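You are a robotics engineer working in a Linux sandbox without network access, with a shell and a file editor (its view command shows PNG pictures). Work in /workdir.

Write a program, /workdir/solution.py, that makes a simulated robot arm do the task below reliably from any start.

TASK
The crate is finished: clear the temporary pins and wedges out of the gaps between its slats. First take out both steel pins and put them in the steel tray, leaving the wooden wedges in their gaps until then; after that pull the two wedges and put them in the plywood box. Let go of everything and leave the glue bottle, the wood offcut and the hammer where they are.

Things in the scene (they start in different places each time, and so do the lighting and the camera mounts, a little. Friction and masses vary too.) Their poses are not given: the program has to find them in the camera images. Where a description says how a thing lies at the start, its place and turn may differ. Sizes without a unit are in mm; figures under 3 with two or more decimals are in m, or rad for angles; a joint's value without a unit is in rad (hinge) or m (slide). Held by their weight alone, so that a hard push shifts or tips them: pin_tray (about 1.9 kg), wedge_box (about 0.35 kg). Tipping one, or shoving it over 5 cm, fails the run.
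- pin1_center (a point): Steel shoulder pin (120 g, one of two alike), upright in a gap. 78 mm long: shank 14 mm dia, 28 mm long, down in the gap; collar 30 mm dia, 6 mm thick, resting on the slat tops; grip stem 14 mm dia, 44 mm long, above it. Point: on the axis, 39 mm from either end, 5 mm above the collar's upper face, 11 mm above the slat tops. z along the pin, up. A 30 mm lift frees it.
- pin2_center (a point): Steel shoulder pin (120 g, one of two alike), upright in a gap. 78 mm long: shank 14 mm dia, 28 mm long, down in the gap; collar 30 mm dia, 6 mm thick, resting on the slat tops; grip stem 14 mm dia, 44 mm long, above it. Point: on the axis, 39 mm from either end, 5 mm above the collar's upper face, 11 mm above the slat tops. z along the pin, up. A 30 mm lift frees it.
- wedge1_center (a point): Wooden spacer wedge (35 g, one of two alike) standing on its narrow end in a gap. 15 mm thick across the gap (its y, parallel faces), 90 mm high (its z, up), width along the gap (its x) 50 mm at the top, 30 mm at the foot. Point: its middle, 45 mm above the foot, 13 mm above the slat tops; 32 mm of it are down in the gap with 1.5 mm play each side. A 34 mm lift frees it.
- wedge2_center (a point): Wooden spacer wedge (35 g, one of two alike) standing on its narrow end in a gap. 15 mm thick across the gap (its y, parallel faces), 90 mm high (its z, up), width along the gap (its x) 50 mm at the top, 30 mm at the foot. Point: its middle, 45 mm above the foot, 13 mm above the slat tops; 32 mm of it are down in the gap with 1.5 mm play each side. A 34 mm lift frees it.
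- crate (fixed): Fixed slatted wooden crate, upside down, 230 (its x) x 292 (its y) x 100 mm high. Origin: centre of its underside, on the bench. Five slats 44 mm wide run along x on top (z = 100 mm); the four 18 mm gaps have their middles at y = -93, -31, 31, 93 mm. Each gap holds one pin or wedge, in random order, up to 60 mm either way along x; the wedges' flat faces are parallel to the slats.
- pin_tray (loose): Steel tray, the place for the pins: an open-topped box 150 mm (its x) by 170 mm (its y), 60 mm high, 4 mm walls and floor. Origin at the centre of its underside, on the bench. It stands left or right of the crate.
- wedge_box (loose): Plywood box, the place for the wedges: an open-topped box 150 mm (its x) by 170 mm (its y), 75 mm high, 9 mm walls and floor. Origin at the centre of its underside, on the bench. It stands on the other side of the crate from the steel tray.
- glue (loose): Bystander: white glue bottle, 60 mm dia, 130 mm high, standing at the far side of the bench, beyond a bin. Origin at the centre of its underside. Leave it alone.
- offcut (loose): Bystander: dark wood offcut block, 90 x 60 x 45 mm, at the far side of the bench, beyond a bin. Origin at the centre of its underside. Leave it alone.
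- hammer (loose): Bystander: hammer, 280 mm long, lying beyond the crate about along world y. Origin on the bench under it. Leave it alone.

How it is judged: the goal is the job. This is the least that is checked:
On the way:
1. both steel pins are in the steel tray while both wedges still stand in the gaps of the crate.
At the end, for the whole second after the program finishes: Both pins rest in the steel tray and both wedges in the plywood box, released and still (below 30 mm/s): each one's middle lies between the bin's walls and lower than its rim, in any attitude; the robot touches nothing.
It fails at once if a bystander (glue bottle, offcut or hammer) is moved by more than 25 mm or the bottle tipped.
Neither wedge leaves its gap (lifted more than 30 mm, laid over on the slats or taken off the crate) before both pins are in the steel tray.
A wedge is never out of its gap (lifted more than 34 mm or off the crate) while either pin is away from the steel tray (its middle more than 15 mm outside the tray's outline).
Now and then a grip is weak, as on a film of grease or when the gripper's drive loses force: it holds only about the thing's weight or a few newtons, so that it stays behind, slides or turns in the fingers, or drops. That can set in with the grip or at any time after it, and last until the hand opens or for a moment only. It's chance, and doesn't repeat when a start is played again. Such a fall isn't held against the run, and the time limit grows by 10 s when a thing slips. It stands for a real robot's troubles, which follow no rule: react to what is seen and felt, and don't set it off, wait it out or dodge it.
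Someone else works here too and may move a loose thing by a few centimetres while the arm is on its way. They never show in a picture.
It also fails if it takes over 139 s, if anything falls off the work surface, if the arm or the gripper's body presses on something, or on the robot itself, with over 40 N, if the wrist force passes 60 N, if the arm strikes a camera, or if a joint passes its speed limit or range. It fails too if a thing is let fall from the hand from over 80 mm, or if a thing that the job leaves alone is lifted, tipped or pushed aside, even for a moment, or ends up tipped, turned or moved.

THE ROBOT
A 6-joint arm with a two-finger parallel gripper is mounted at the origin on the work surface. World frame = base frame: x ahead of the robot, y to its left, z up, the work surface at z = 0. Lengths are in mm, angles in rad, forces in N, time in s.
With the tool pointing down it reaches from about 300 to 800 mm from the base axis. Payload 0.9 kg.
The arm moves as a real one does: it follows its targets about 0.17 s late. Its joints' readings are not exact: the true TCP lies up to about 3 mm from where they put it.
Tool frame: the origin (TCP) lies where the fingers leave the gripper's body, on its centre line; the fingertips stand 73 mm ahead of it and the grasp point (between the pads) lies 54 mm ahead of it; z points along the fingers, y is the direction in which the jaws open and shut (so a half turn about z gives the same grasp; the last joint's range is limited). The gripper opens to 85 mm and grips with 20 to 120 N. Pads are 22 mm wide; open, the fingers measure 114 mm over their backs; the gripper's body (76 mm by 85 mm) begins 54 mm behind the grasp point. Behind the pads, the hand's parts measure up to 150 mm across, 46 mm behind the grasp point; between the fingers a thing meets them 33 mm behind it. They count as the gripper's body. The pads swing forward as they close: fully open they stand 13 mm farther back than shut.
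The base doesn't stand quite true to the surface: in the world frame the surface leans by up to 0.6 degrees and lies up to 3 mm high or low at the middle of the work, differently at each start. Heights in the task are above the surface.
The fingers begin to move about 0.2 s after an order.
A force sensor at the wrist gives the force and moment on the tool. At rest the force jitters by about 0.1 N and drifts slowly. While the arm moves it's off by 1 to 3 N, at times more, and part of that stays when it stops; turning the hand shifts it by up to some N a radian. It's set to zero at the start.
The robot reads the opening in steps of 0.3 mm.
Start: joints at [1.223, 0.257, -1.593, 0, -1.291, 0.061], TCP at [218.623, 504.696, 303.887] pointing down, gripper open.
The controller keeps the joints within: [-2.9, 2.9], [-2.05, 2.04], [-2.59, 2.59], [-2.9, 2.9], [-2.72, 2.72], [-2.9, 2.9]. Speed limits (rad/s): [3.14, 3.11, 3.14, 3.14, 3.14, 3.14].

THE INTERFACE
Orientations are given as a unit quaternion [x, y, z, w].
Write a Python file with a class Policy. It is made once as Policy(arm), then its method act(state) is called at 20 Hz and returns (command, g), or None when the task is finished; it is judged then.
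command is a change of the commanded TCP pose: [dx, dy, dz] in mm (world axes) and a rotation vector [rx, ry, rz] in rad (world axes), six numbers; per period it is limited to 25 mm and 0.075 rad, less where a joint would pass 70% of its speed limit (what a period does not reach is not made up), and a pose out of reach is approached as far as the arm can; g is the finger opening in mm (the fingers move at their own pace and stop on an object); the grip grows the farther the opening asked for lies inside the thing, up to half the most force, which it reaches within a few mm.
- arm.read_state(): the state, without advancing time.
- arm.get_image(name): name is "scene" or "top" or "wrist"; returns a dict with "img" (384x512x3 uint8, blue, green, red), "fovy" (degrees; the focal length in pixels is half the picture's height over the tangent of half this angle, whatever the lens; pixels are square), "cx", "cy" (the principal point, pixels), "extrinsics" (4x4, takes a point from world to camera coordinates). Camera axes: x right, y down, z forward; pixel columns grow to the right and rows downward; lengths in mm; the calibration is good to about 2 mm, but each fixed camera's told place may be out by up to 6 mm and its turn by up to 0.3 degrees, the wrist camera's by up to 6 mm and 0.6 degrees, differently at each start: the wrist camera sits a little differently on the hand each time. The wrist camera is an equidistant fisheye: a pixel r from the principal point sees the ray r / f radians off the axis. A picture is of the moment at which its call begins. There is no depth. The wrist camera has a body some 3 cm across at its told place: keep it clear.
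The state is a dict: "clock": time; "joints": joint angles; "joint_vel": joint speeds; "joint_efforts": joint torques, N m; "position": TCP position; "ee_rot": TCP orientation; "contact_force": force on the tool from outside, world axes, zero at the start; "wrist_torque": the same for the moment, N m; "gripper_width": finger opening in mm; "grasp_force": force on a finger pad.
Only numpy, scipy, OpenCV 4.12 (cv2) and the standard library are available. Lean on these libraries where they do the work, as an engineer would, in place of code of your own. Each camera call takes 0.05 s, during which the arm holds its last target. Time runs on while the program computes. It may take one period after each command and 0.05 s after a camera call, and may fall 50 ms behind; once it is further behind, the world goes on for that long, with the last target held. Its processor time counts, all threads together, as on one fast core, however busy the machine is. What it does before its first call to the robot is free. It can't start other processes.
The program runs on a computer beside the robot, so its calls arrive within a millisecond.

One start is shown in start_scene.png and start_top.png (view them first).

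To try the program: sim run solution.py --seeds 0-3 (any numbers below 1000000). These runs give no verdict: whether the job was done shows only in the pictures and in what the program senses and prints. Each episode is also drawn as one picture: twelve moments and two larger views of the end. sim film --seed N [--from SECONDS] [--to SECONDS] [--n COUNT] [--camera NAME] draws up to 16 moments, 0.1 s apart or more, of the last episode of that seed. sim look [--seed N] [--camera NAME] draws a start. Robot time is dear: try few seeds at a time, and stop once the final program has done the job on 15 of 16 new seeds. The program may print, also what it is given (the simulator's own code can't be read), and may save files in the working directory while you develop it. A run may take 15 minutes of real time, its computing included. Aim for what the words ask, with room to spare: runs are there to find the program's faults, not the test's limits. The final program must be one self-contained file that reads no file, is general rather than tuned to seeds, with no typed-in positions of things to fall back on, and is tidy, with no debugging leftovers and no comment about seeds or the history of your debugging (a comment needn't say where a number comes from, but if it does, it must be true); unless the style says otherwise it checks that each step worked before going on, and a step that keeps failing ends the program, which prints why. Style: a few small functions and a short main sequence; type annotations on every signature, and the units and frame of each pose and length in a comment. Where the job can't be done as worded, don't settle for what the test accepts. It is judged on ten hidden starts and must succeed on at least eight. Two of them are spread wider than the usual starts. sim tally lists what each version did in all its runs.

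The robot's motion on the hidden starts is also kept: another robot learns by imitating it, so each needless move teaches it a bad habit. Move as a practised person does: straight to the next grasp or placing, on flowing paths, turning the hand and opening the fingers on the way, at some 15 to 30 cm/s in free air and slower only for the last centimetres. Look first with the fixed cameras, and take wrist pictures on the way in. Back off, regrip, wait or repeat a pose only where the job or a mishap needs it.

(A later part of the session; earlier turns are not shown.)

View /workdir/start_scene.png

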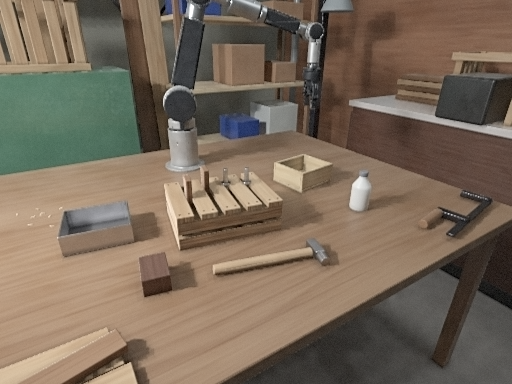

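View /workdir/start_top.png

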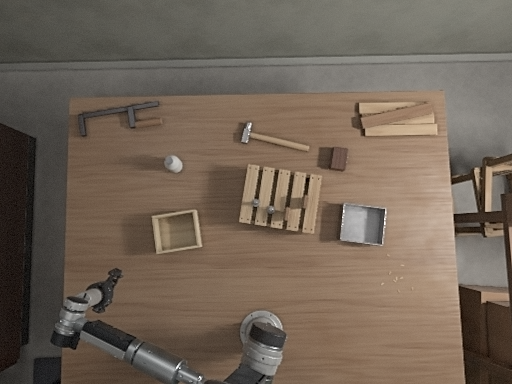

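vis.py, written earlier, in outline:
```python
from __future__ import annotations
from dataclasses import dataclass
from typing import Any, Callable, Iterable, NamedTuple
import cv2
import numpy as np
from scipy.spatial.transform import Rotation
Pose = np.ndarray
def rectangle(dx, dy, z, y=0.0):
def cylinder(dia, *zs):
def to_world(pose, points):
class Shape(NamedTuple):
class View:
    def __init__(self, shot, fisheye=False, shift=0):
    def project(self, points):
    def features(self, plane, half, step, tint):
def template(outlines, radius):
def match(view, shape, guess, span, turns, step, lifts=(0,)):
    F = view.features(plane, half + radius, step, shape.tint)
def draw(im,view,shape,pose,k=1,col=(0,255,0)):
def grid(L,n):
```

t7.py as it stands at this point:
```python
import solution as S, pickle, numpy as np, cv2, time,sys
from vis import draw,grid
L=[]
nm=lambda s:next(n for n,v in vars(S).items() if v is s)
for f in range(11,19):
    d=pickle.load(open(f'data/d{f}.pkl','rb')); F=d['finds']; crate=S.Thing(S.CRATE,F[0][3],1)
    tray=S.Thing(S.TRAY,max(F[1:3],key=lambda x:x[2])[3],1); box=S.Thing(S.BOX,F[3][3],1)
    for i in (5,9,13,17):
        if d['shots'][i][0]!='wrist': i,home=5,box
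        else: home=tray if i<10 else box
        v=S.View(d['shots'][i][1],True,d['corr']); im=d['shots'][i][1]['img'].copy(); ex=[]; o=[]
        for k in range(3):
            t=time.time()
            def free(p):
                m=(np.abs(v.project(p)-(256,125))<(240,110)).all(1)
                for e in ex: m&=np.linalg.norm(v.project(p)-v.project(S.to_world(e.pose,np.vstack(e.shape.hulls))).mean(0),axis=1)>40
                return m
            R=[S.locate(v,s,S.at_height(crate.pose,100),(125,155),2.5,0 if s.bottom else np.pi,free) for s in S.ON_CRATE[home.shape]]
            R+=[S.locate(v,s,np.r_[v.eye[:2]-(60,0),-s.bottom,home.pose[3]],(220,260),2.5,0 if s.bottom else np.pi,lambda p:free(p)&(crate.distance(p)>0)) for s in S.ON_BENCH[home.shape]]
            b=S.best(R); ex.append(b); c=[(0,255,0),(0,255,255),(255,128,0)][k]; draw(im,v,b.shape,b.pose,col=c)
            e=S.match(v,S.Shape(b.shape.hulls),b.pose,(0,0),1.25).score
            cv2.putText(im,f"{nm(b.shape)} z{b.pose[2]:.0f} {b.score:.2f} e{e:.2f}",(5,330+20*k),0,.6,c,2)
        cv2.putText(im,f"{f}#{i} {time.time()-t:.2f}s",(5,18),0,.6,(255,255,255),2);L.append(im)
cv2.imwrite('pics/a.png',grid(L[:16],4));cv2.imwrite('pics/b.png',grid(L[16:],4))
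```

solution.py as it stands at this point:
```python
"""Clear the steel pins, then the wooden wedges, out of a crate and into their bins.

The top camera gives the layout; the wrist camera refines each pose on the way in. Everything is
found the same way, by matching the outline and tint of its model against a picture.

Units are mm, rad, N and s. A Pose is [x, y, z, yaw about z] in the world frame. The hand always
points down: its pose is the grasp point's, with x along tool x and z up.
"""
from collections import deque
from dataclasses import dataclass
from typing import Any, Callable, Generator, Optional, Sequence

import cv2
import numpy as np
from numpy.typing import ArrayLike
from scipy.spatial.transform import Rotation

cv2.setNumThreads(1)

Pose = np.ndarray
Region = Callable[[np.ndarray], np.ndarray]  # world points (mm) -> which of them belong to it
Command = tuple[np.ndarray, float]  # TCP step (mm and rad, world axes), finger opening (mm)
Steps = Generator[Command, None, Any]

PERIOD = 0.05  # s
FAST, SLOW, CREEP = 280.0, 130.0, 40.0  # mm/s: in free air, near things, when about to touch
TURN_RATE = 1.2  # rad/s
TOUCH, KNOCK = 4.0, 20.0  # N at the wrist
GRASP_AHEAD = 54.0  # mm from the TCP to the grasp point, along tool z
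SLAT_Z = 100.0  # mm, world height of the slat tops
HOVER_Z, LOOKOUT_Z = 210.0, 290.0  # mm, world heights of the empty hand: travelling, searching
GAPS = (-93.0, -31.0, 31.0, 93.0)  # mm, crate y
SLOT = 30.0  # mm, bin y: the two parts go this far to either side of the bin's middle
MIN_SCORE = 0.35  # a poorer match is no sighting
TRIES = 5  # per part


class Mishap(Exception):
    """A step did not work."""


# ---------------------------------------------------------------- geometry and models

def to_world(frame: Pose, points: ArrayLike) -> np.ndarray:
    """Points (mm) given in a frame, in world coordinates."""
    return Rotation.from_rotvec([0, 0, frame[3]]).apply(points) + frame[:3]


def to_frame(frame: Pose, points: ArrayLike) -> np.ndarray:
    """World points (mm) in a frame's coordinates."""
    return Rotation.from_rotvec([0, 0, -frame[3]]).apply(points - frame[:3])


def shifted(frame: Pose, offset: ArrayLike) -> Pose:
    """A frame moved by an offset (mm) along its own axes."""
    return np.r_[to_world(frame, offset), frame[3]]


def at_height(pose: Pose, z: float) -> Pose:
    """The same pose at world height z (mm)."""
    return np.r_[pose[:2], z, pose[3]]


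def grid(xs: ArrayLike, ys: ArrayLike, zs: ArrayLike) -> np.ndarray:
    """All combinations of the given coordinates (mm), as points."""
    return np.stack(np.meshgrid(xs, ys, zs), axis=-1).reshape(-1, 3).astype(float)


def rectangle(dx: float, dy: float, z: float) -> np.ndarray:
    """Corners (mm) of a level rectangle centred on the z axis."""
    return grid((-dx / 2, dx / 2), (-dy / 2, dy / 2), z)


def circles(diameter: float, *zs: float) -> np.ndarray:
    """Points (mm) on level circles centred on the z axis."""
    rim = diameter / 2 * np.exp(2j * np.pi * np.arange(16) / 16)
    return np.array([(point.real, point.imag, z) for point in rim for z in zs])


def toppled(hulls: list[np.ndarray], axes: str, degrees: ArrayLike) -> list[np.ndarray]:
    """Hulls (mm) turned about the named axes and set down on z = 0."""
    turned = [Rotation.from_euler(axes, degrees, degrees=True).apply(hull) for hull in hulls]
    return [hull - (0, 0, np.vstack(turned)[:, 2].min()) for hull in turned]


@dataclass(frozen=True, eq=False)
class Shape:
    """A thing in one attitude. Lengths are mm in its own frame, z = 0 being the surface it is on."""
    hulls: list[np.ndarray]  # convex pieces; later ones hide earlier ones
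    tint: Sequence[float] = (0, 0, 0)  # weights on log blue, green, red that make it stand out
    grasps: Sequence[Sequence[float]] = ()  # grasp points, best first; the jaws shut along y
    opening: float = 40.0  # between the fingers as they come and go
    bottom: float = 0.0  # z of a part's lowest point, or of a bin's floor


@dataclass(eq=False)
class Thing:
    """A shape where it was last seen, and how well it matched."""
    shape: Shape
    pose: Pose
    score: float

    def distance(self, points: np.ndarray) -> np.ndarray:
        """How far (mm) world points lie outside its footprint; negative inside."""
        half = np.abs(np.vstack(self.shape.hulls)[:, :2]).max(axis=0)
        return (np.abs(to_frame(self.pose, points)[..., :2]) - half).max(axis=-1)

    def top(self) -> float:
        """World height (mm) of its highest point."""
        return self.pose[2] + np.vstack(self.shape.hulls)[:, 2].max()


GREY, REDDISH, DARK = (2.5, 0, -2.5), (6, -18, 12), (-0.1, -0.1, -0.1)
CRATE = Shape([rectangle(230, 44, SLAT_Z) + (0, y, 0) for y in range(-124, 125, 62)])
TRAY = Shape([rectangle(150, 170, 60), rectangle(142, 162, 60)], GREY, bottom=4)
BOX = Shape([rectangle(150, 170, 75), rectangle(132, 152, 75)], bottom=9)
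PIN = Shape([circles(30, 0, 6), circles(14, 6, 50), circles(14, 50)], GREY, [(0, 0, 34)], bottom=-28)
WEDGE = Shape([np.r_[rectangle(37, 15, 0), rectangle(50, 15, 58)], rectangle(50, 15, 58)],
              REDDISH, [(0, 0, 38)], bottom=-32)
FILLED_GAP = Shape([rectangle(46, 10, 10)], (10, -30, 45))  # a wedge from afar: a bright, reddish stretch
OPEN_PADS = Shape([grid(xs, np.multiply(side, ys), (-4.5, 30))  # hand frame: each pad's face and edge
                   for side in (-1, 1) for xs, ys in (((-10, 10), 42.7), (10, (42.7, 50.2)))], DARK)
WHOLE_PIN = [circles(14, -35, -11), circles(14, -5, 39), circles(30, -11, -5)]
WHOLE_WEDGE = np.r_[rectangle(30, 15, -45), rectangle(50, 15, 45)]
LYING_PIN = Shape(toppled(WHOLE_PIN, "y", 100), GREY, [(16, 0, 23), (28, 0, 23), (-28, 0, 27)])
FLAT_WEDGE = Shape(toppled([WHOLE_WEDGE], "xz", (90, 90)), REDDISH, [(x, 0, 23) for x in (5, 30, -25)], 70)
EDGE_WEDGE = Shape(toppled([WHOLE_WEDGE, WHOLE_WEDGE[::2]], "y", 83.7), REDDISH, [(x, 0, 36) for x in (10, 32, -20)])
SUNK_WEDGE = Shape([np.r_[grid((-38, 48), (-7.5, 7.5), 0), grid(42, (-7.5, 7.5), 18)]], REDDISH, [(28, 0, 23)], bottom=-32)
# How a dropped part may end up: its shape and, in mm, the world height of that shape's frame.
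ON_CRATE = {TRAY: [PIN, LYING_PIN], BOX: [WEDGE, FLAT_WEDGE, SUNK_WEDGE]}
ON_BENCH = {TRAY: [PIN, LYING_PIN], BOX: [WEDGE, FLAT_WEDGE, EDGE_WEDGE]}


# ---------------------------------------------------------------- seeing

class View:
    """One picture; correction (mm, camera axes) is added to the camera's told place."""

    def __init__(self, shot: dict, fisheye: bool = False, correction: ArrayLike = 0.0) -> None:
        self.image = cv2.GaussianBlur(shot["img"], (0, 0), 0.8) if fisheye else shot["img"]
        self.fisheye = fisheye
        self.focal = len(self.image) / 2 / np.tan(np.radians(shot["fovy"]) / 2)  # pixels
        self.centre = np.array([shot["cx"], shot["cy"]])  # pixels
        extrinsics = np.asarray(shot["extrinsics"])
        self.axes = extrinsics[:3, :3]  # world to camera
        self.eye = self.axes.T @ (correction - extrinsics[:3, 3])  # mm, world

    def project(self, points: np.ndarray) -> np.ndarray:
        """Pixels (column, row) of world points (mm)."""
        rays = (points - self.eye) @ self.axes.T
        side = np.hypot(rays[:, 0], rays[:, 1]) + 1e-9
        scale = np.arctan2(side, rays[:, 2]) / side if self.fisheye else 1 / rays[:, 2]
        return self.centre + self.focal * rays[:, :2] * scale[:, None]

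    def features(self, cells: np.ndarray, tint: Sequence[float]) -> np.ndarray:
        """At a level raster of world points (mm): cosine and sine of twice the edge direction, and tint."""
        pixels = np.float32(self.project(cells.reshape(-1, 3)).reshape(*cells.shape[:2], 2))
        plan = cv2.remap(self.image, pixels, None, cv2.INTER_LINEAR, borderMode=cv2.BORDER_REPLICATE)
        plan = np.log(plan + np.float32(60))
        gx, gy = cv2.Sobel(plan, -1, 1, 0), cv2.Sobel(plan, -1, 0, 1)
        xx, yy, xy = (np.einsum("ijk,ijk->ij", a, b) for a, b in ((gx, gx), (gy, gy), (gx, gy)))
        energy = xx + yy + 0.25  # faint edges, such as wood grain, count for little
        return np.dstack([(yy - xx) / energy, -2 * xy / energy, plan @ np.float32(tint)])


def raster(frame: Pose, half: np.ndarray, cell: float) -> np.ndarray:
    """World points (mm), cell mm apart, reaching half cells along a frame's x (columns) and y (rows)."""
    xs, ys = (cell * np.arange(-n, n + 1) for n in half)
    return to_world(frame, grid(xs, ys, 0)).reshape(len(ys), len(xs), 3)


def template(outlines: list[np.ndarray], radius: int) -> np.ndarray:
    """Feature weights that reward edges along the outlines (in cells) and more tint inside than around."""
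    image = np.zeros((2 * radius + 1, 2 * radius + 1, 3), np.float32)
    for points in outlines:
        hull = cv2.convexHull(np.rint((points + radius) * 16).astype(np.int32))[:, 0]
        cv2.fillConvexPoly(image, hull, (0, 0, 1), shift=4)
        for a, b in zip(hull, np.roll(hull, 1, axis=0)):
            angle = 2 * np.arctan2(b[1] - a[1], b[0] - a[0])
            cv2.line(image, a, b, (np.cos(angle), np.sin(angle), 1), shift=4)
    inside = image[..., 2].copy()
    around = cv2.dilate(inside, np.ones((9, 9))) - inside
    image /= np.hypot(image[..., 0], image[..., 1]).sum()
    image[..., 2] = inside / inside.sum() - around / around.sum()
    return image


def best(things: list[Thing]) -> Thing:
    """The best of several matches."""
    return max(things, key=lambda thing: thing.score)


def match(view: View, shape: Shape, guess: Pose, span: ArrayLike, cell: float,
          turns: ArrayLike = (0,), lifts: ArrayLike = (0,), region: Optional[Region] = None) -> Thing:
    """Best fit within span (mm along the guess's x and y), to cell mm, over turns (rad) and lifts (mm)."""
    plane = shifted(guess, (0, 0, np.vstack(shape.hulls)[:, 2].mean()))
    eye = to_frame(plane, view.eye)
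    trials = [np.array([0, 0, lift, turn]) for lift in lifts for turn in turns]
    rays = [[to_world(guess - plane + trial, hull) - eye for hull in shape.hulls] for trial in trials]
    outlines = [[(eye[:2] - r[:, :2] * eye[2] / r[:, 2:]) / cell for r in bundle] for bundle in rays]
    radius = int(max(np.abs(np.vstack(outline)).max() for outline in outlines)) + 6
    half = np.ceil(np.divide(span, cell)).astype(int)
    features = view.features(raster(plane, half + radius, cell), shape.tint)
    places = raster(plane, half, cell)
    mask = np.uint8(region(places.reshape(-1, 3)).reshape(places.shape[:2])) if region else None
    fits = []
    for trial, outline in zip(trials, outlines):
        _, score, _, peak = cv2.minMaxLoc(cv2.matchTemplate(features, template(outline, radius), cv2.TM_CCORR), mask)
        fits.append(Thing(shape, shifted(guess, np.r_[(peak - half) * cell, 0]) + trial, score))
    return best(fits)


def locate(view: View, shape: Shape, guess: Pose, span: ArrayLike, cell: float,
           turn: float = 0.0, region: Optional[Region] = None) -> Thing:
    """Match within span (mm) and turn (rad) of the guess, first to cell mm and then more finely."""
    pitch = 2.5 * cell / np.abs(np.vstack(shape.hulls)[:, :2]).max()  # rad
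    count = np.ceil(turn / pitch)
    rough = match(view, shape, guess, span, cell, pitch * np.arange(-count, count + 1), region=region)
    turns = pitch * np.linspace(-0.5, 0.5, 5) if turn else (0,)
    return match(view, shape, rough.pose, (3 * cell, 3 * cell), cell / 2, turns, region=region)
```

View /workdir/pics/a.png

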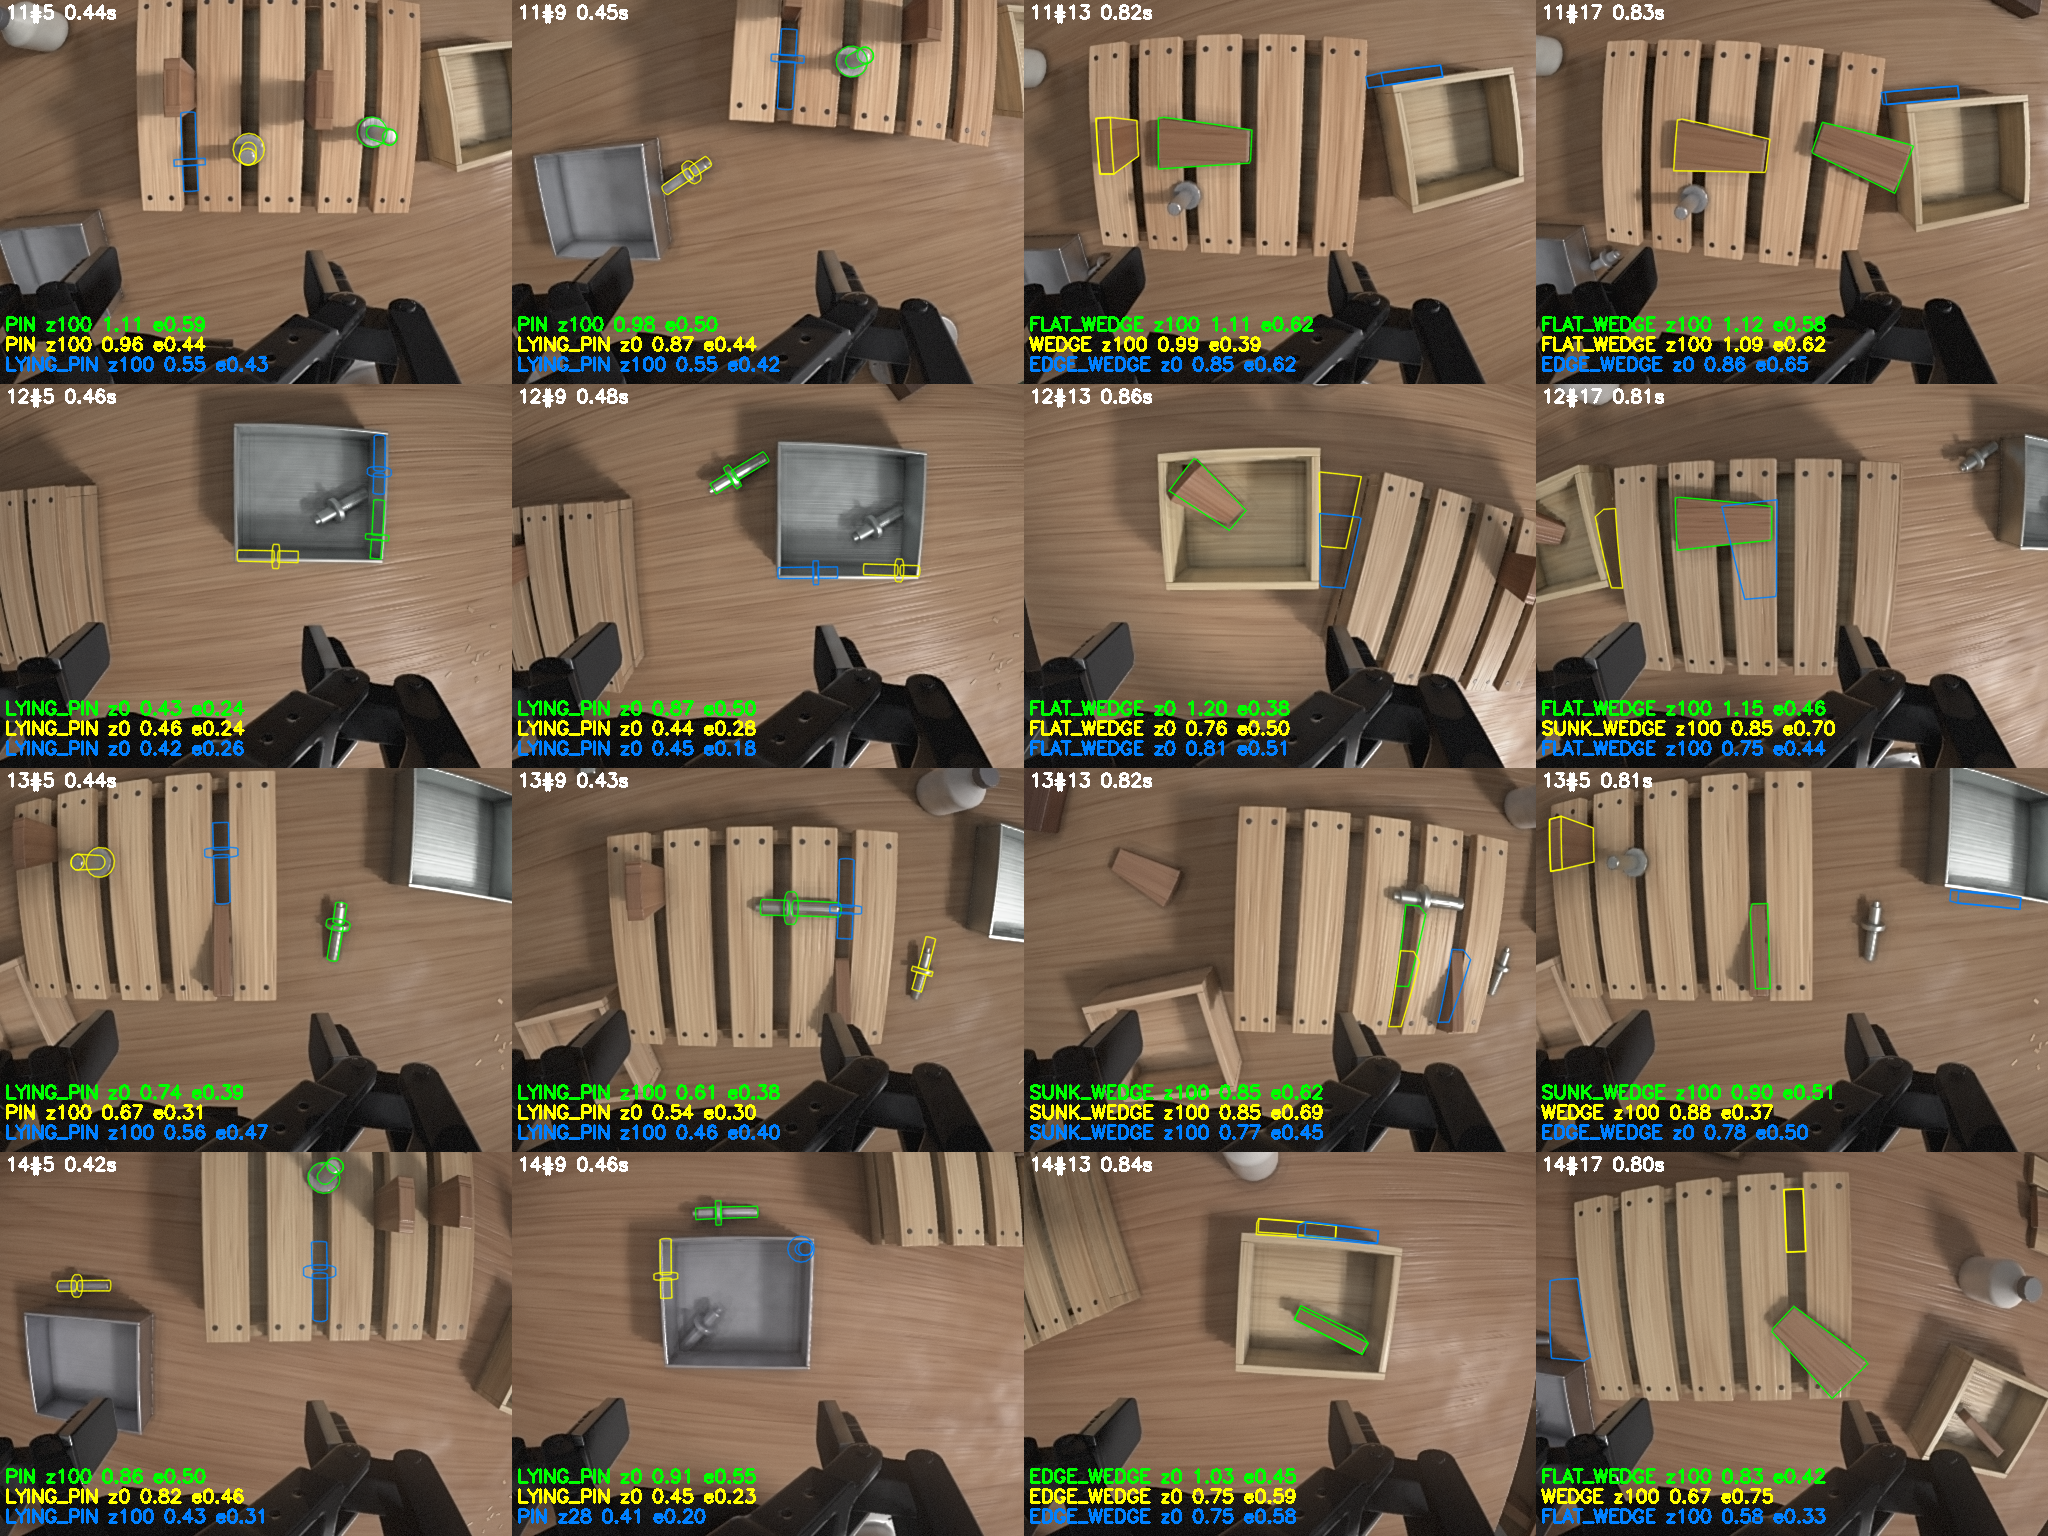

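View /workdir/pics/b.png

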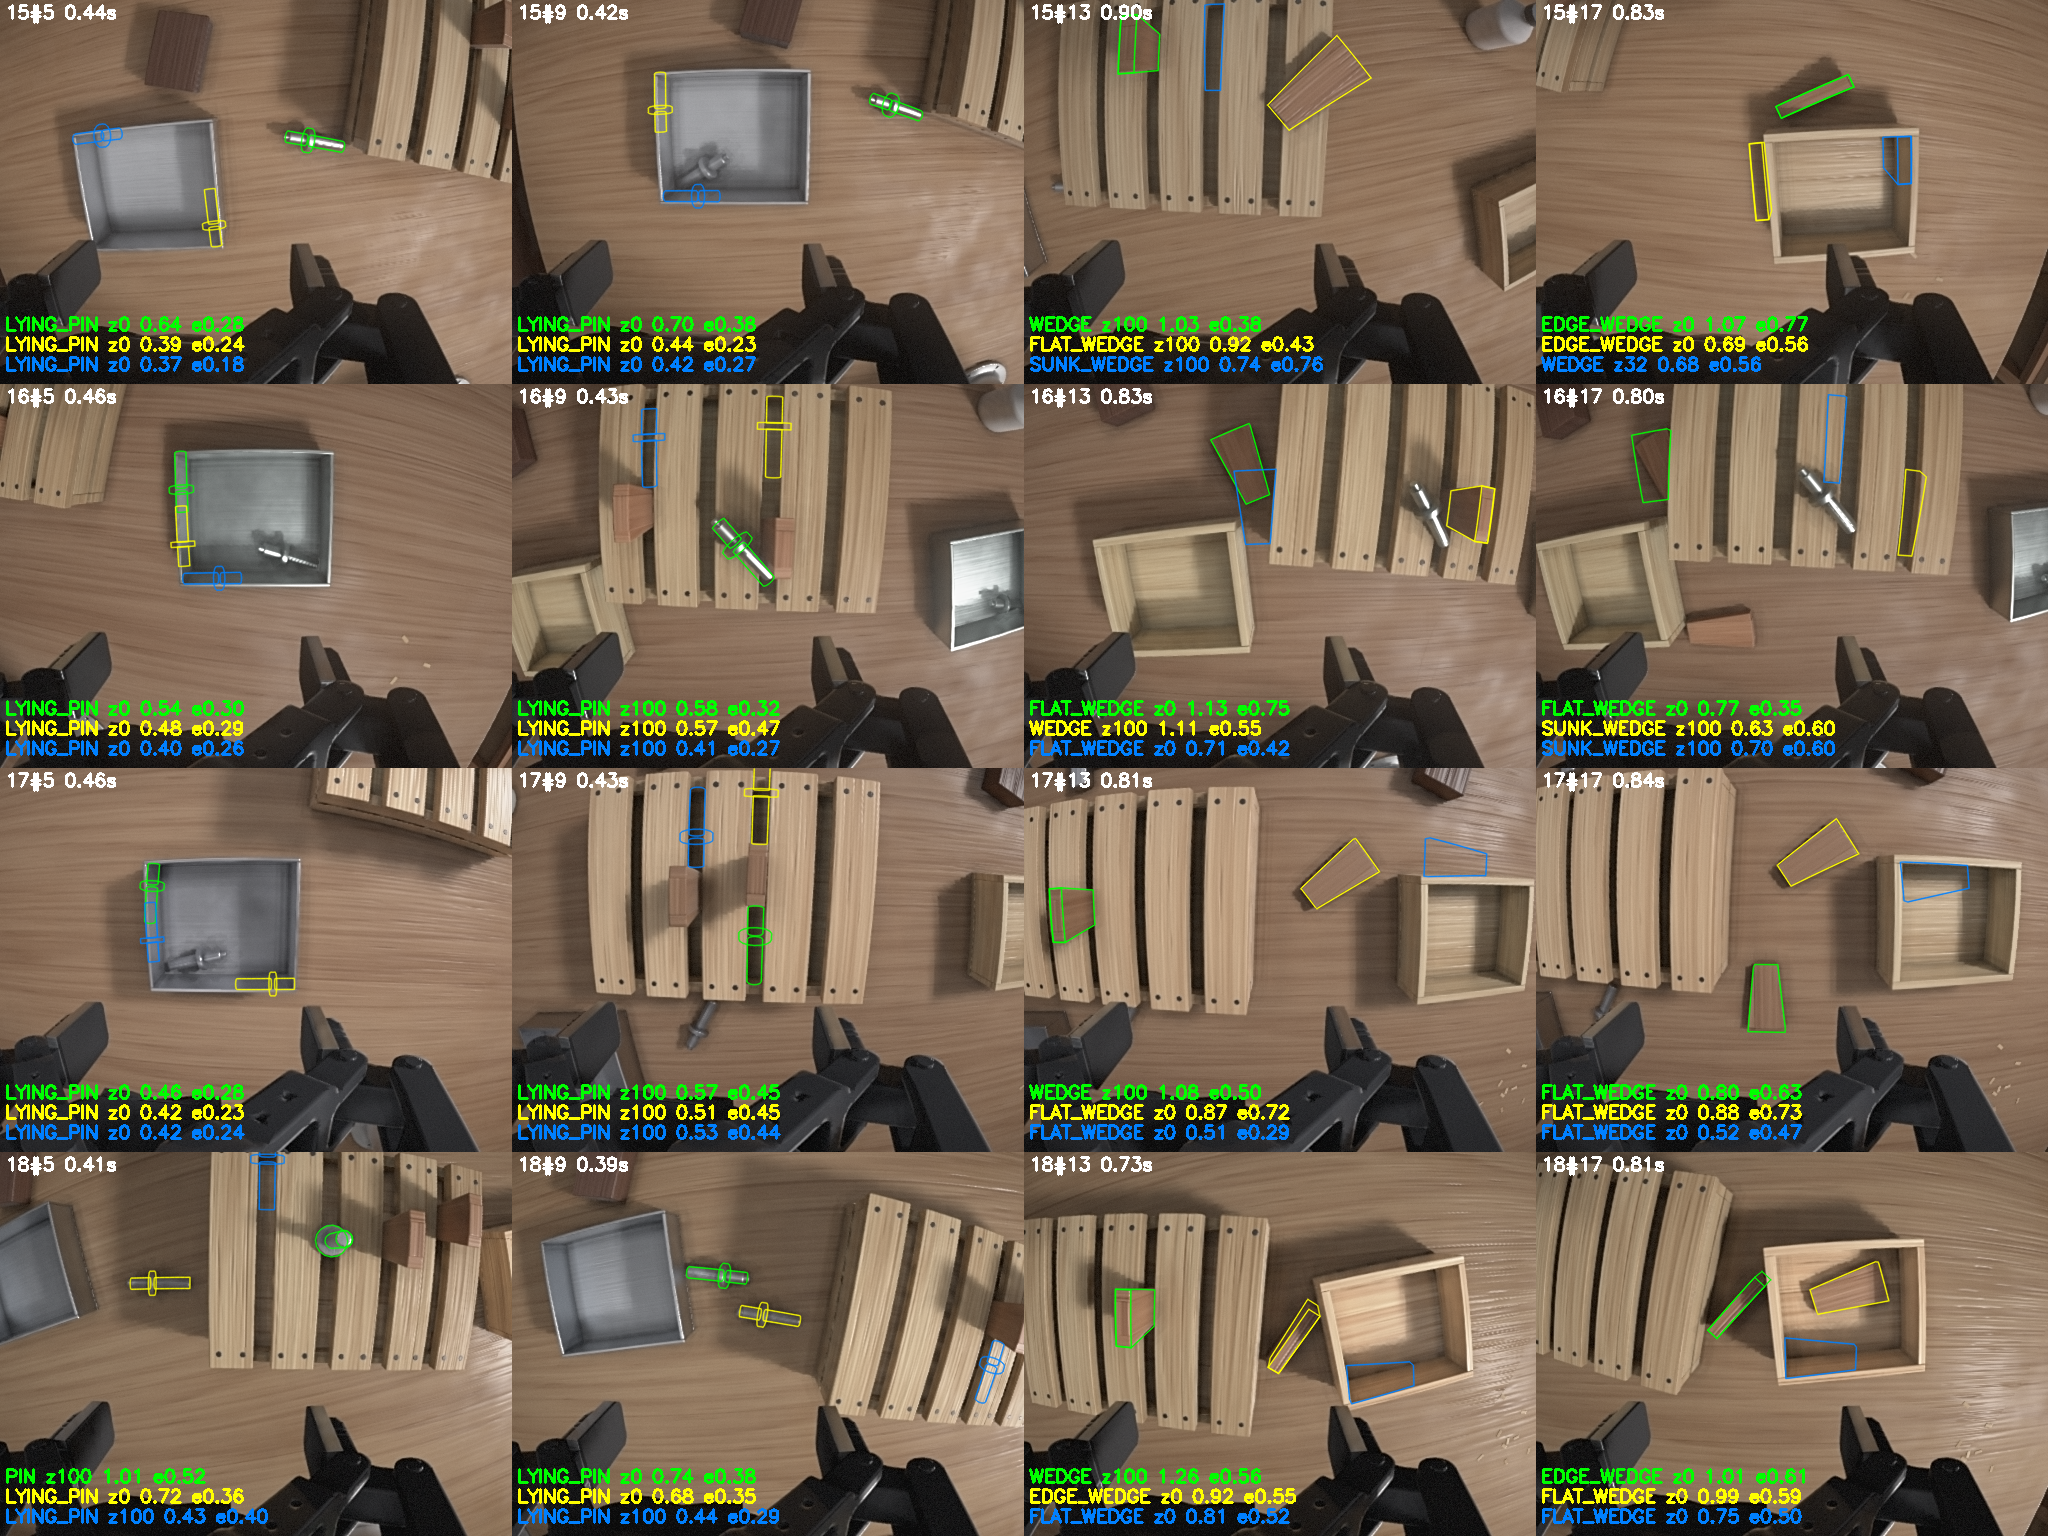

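```bash
cd /workdir; python3 - <<'E'
s=open('solution.py').read()
s=s.replace("""    bottom: float = 0.0  # z of a part's lowest point, or of a bin's floor
""","""    bottom: float = 0.0  # z of a part's lowest point, or of a bin's floor
    turn: float = 0.0  # rad by which it may be turned from the pose expected
""")
s=s.replace("GREY, bottom=4)","GREY, bottom=4, turn=0.2)").replace("75)], bottom=9)","75)], bottom=9, turn=0.2)")
a=s.index("LYING_PIN = "); b=s.index("\n\n# ---------------------------------------------------------------- seeing")
s=s[:a]+'''LYING_PIN = Shape(toppled(WHOLE_PIN, "y", 100), GREY, [(16, 0, 20), (30, 0, 20), (-28, 0, 26)], 34, turn=np.pi)
FLAT_WEDGE = Shape(toppled([WHOLE_WEDGE], "xz", (90, 90)), REDDISH, grid((0, 28, -28), 0, 18), 66, turn=np.pi)
EDGE_WEDGE = Shape(toppled([WHOLE_WEDGE, WHOLE_WEDGE[::2]], "y", 83.7), REDDISH, grid((8, 32, -20), 0, 36), turn=np.pi)
SUNK_WEDGE = Shape([np.r_[grid((-38, 48), (-7.5, 7.5), 0), grid(42, (-7.5, 7.5), 18)]],  # fallen over in a gap
                   REDDISH, [(28, 0, 20)], bottom=-32, turn=np.pi)
# By the bin they are bound for: the attitudes in which dropped parts are looked for.
ON_CRATE = {TRAY: [PIN, LYING_PIN], BOX: [WEDGE, FLAT_WEDGE, SUNK_WEDGE]}
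ON_BENCH = {TRAY: [LYING_PIN], BOX: [FLAT_WEDGE, EDGE_WEDGE]}
'''+s[b:]
s=s.replace("""extrinsics[:3, 3])  # mm, world
""","""extrinsics[:3, 3])  # mm, world
        self.weight = np.ones(self.image.shape[:2], np.float32)  # of the edges at each pixel
""")
s=s.replace('''    def features(''','''    def at_level(self, points: np.ndarray, z: float) -> np.ndarray:
        """Where the lines of sight through world points (mm) pass world height z (mm)."""
        rays = points - self.eye
        return self.eye + rays * (z - self.eye[2]) / rays[:, 2:]

    def ignore(self, fixture: Thing) -> None:
        """Disregard the edges of the crate's slats or of a bin's rim."""
        for hull in fixture.shape.hulls:
            corners = to_world(fixture.pose, hull[[0, 1, 3, 2]])
            sides = [self.project(np.linspace(a, b, 12)) for a, b in zip(corners, np.roll(corners, 1, axis=0))]
            cv2.polylines(self.weight, np.rint(sides).astype(np.int32), False, 0, thickness=7)

    def clear_of(self, things: list[Thing]) -> Region:
        """What the wrist camera sees ahead of the fingers, and not in line with any of the things."""
        def region(points: np.ndarray) -> np.ndarray:
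            column, row = self.project(points).T
            clear = [thing.distance(self.at_level(points, z)) > 2 for thing in things for z in (thing.pose[2], thing.top())]
            return np.all([column > 20, column < 492, row > 20, row < 250, *clear], axis=0)
        return region

    def features(''')
s=s.replace("""        energy = xx + yy + 0.25  # faint edges, such as wood grain, count for little
        return np.dstack([(yy - xx) / energy, -2 * xy / energy, plan""","""        weight = cv2.remap(self.weight, pixels, None, cv2.INTER_LINEAR) / (xx + yy + 0.25)  # faint edges count less
        return np.dstack([(yy - xx) * weight, -2 * xy * weight, plan""")
s+='''

def trusted(thing: Thing, name: str) -> Thing:
    """The thing, provided that it matched well enough."""
    if thing.score < MIN_SCORE:
        raise Mishap(f"cannot see {name}")
    return thing


def update(thing: Thing, name: str, view: View, span: ArrayLike, cell: float) -> None:
    """Renew a thing's pose from a picture; span and cell are in mm, as for match."""
    thing.pose = trusted(locate(view, thing.shape, thing.pose, span, cell, thing.shape.turn), name).pose


def find_fixtures(top: View) -> tuple[Thing, Thing, Thing]:
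    """The crate, the tray and the box, searched for over the bench within the arm's reach (mm, world)."""
    crate = trusted(locate(top, CRATE, np.array([550.0, 0, 0, 0]), (250, 280), 4, 0.8), "the crate")
    sides = [np.array([500, crate.pose[1] + y, 0, 0]) for y in (-450, 450)]
    trays = [locate(top, TRAY, side, (300, 230), 4, 0.7) for side in sides]
    tray = trusted(best(trays), "the steel tray")
    box = trusted(locate(top, BOX, sides[1 - trays.index(tray)], (300, 230), 4, 0.7), "the plywood box")
    return crate, tray, box


def find_parts(top: View, crate: Thing) -> tuple[list[Thing], list[Thing]]:
    """The pins, in the two gaps that look most like holding one, and the wedges in the other two."""
    gaps = [shifted(crate.pose, (0, y, SLAT_Z)) for y in GAPS]
    pins = [match(top, PIN, gap, (76, 2), 2) for gap in gaps]
    order = np.argsort([pin.score for pin in pins])
    wedges = [replace(match(top, FILLED_GAP, gaps[i], (66, 0), 2), shape=WEDGE) for i in order[:2]]
    return [pins[i] for i in order[2:]], wedges


def find_stray(view: View, near: Pose, crate: Thing, home: Thing, standing: list[Thing]) -> Thing:
    """The best candidate, on the crate or on the bench around a pose, for a part lost on its way home."""
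    for fixture in (crate, home):
        seen = locate(view, fixture.shape, fixture.pose, (45, 45), 3, fixture.shape.turn)
        if seen.score > MIN_SCORE:
            fixture.pose = seen.pose
        view.ignore(fixture)
    on_crate, on_bench = view.clear_of(standing), view.clear_of([crate, home, *standing])
    return best([locate(view, shape, at_height(crate.pose, SLAT_Z), (120, 150), 2, shape.turn, on_crate)
                 for shape in ON_CRATE[home.shape]] +
                [locate(view, shape, at_height(near, 0), (180, 240), 2.5, shape.turn, on_bench)
                 for shape in ON_BENCH[home.shape]])
'''
s=s.replace("import dataclass","import dataclass, replace")
open('solution.py','w').write(s)
E
cat > t7.py <<'E'
import solution as S, pickle, numpy as np, cv2, time,sys
from vis import draw,grid
from multiprocessing import Pool
nm=lambda s:next(n for n,v in vars(S).items() if v is s)
def job(f):
    L=[]
    d=pickle.load(open(f'data/d{f}.pkl','rb')); F=d['finds']; crate=S.Thing(S.CRATE,F[0][3],1)
    tray=S.Thing(S.TRAY,max(F[1:3],key=lambda x:x[2])[3],1); box=S.Thing(S.BOX,F[3][3],1)
    for i in (5,9,13,17):
        if d['shots'][i][0]!='wrist': i,home=5,box
        else: home=tray if i<10 else box
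        im=d['shots'][i][1]['img'].copy(); ex=[]
        for k in range(3):
            t=time.time(); v=S.View(d['shots'][i][1],True,d['corr'])
            b=S.find_stray(v,np.r_[v.eye[:2]-(40,-20),0,0],crate,home,ex); ex.append(b); c=[(0,255,0),(0,255,255),(255,128,0)][k]; draw(im,v,b.shape,b.pose,col=c)
            cv2.putText(im,f"{nm(b.shape)} z{b.pose[2]:.0f} {b.score:.2f}",(5,330+20*k),0,.6,c,2)
        t=time.time()-t
        b=S.best([S.locate(v,s,S.at_height(home.pose,home.shape.bottom),(50,60),2,np.pi,lambda p:home.distance(p)<-18) for s in S.ON_BENCH[home.shape]]);draw(im,v,b.shape,b.pose,col=(0,0,255))
        cv2.putText(im,f"{f}#{i} {t:.2f}s in:{b.score:.2f}",(5,18),0,.6,(255,255,255),2);L.append(im)
    return L
L=sum(Pool(4).map(job,range(11,19)),[])
cv2.imwrite('pics/a.png',grid(L[:16],4));cv2.imwrite('pics/b.png',grid(L[16:],4))
E
OMP_NUM_THREADS=1 python3 t7.py
```

View /workdir/pics/a.png

View /workdir/pics/b.png

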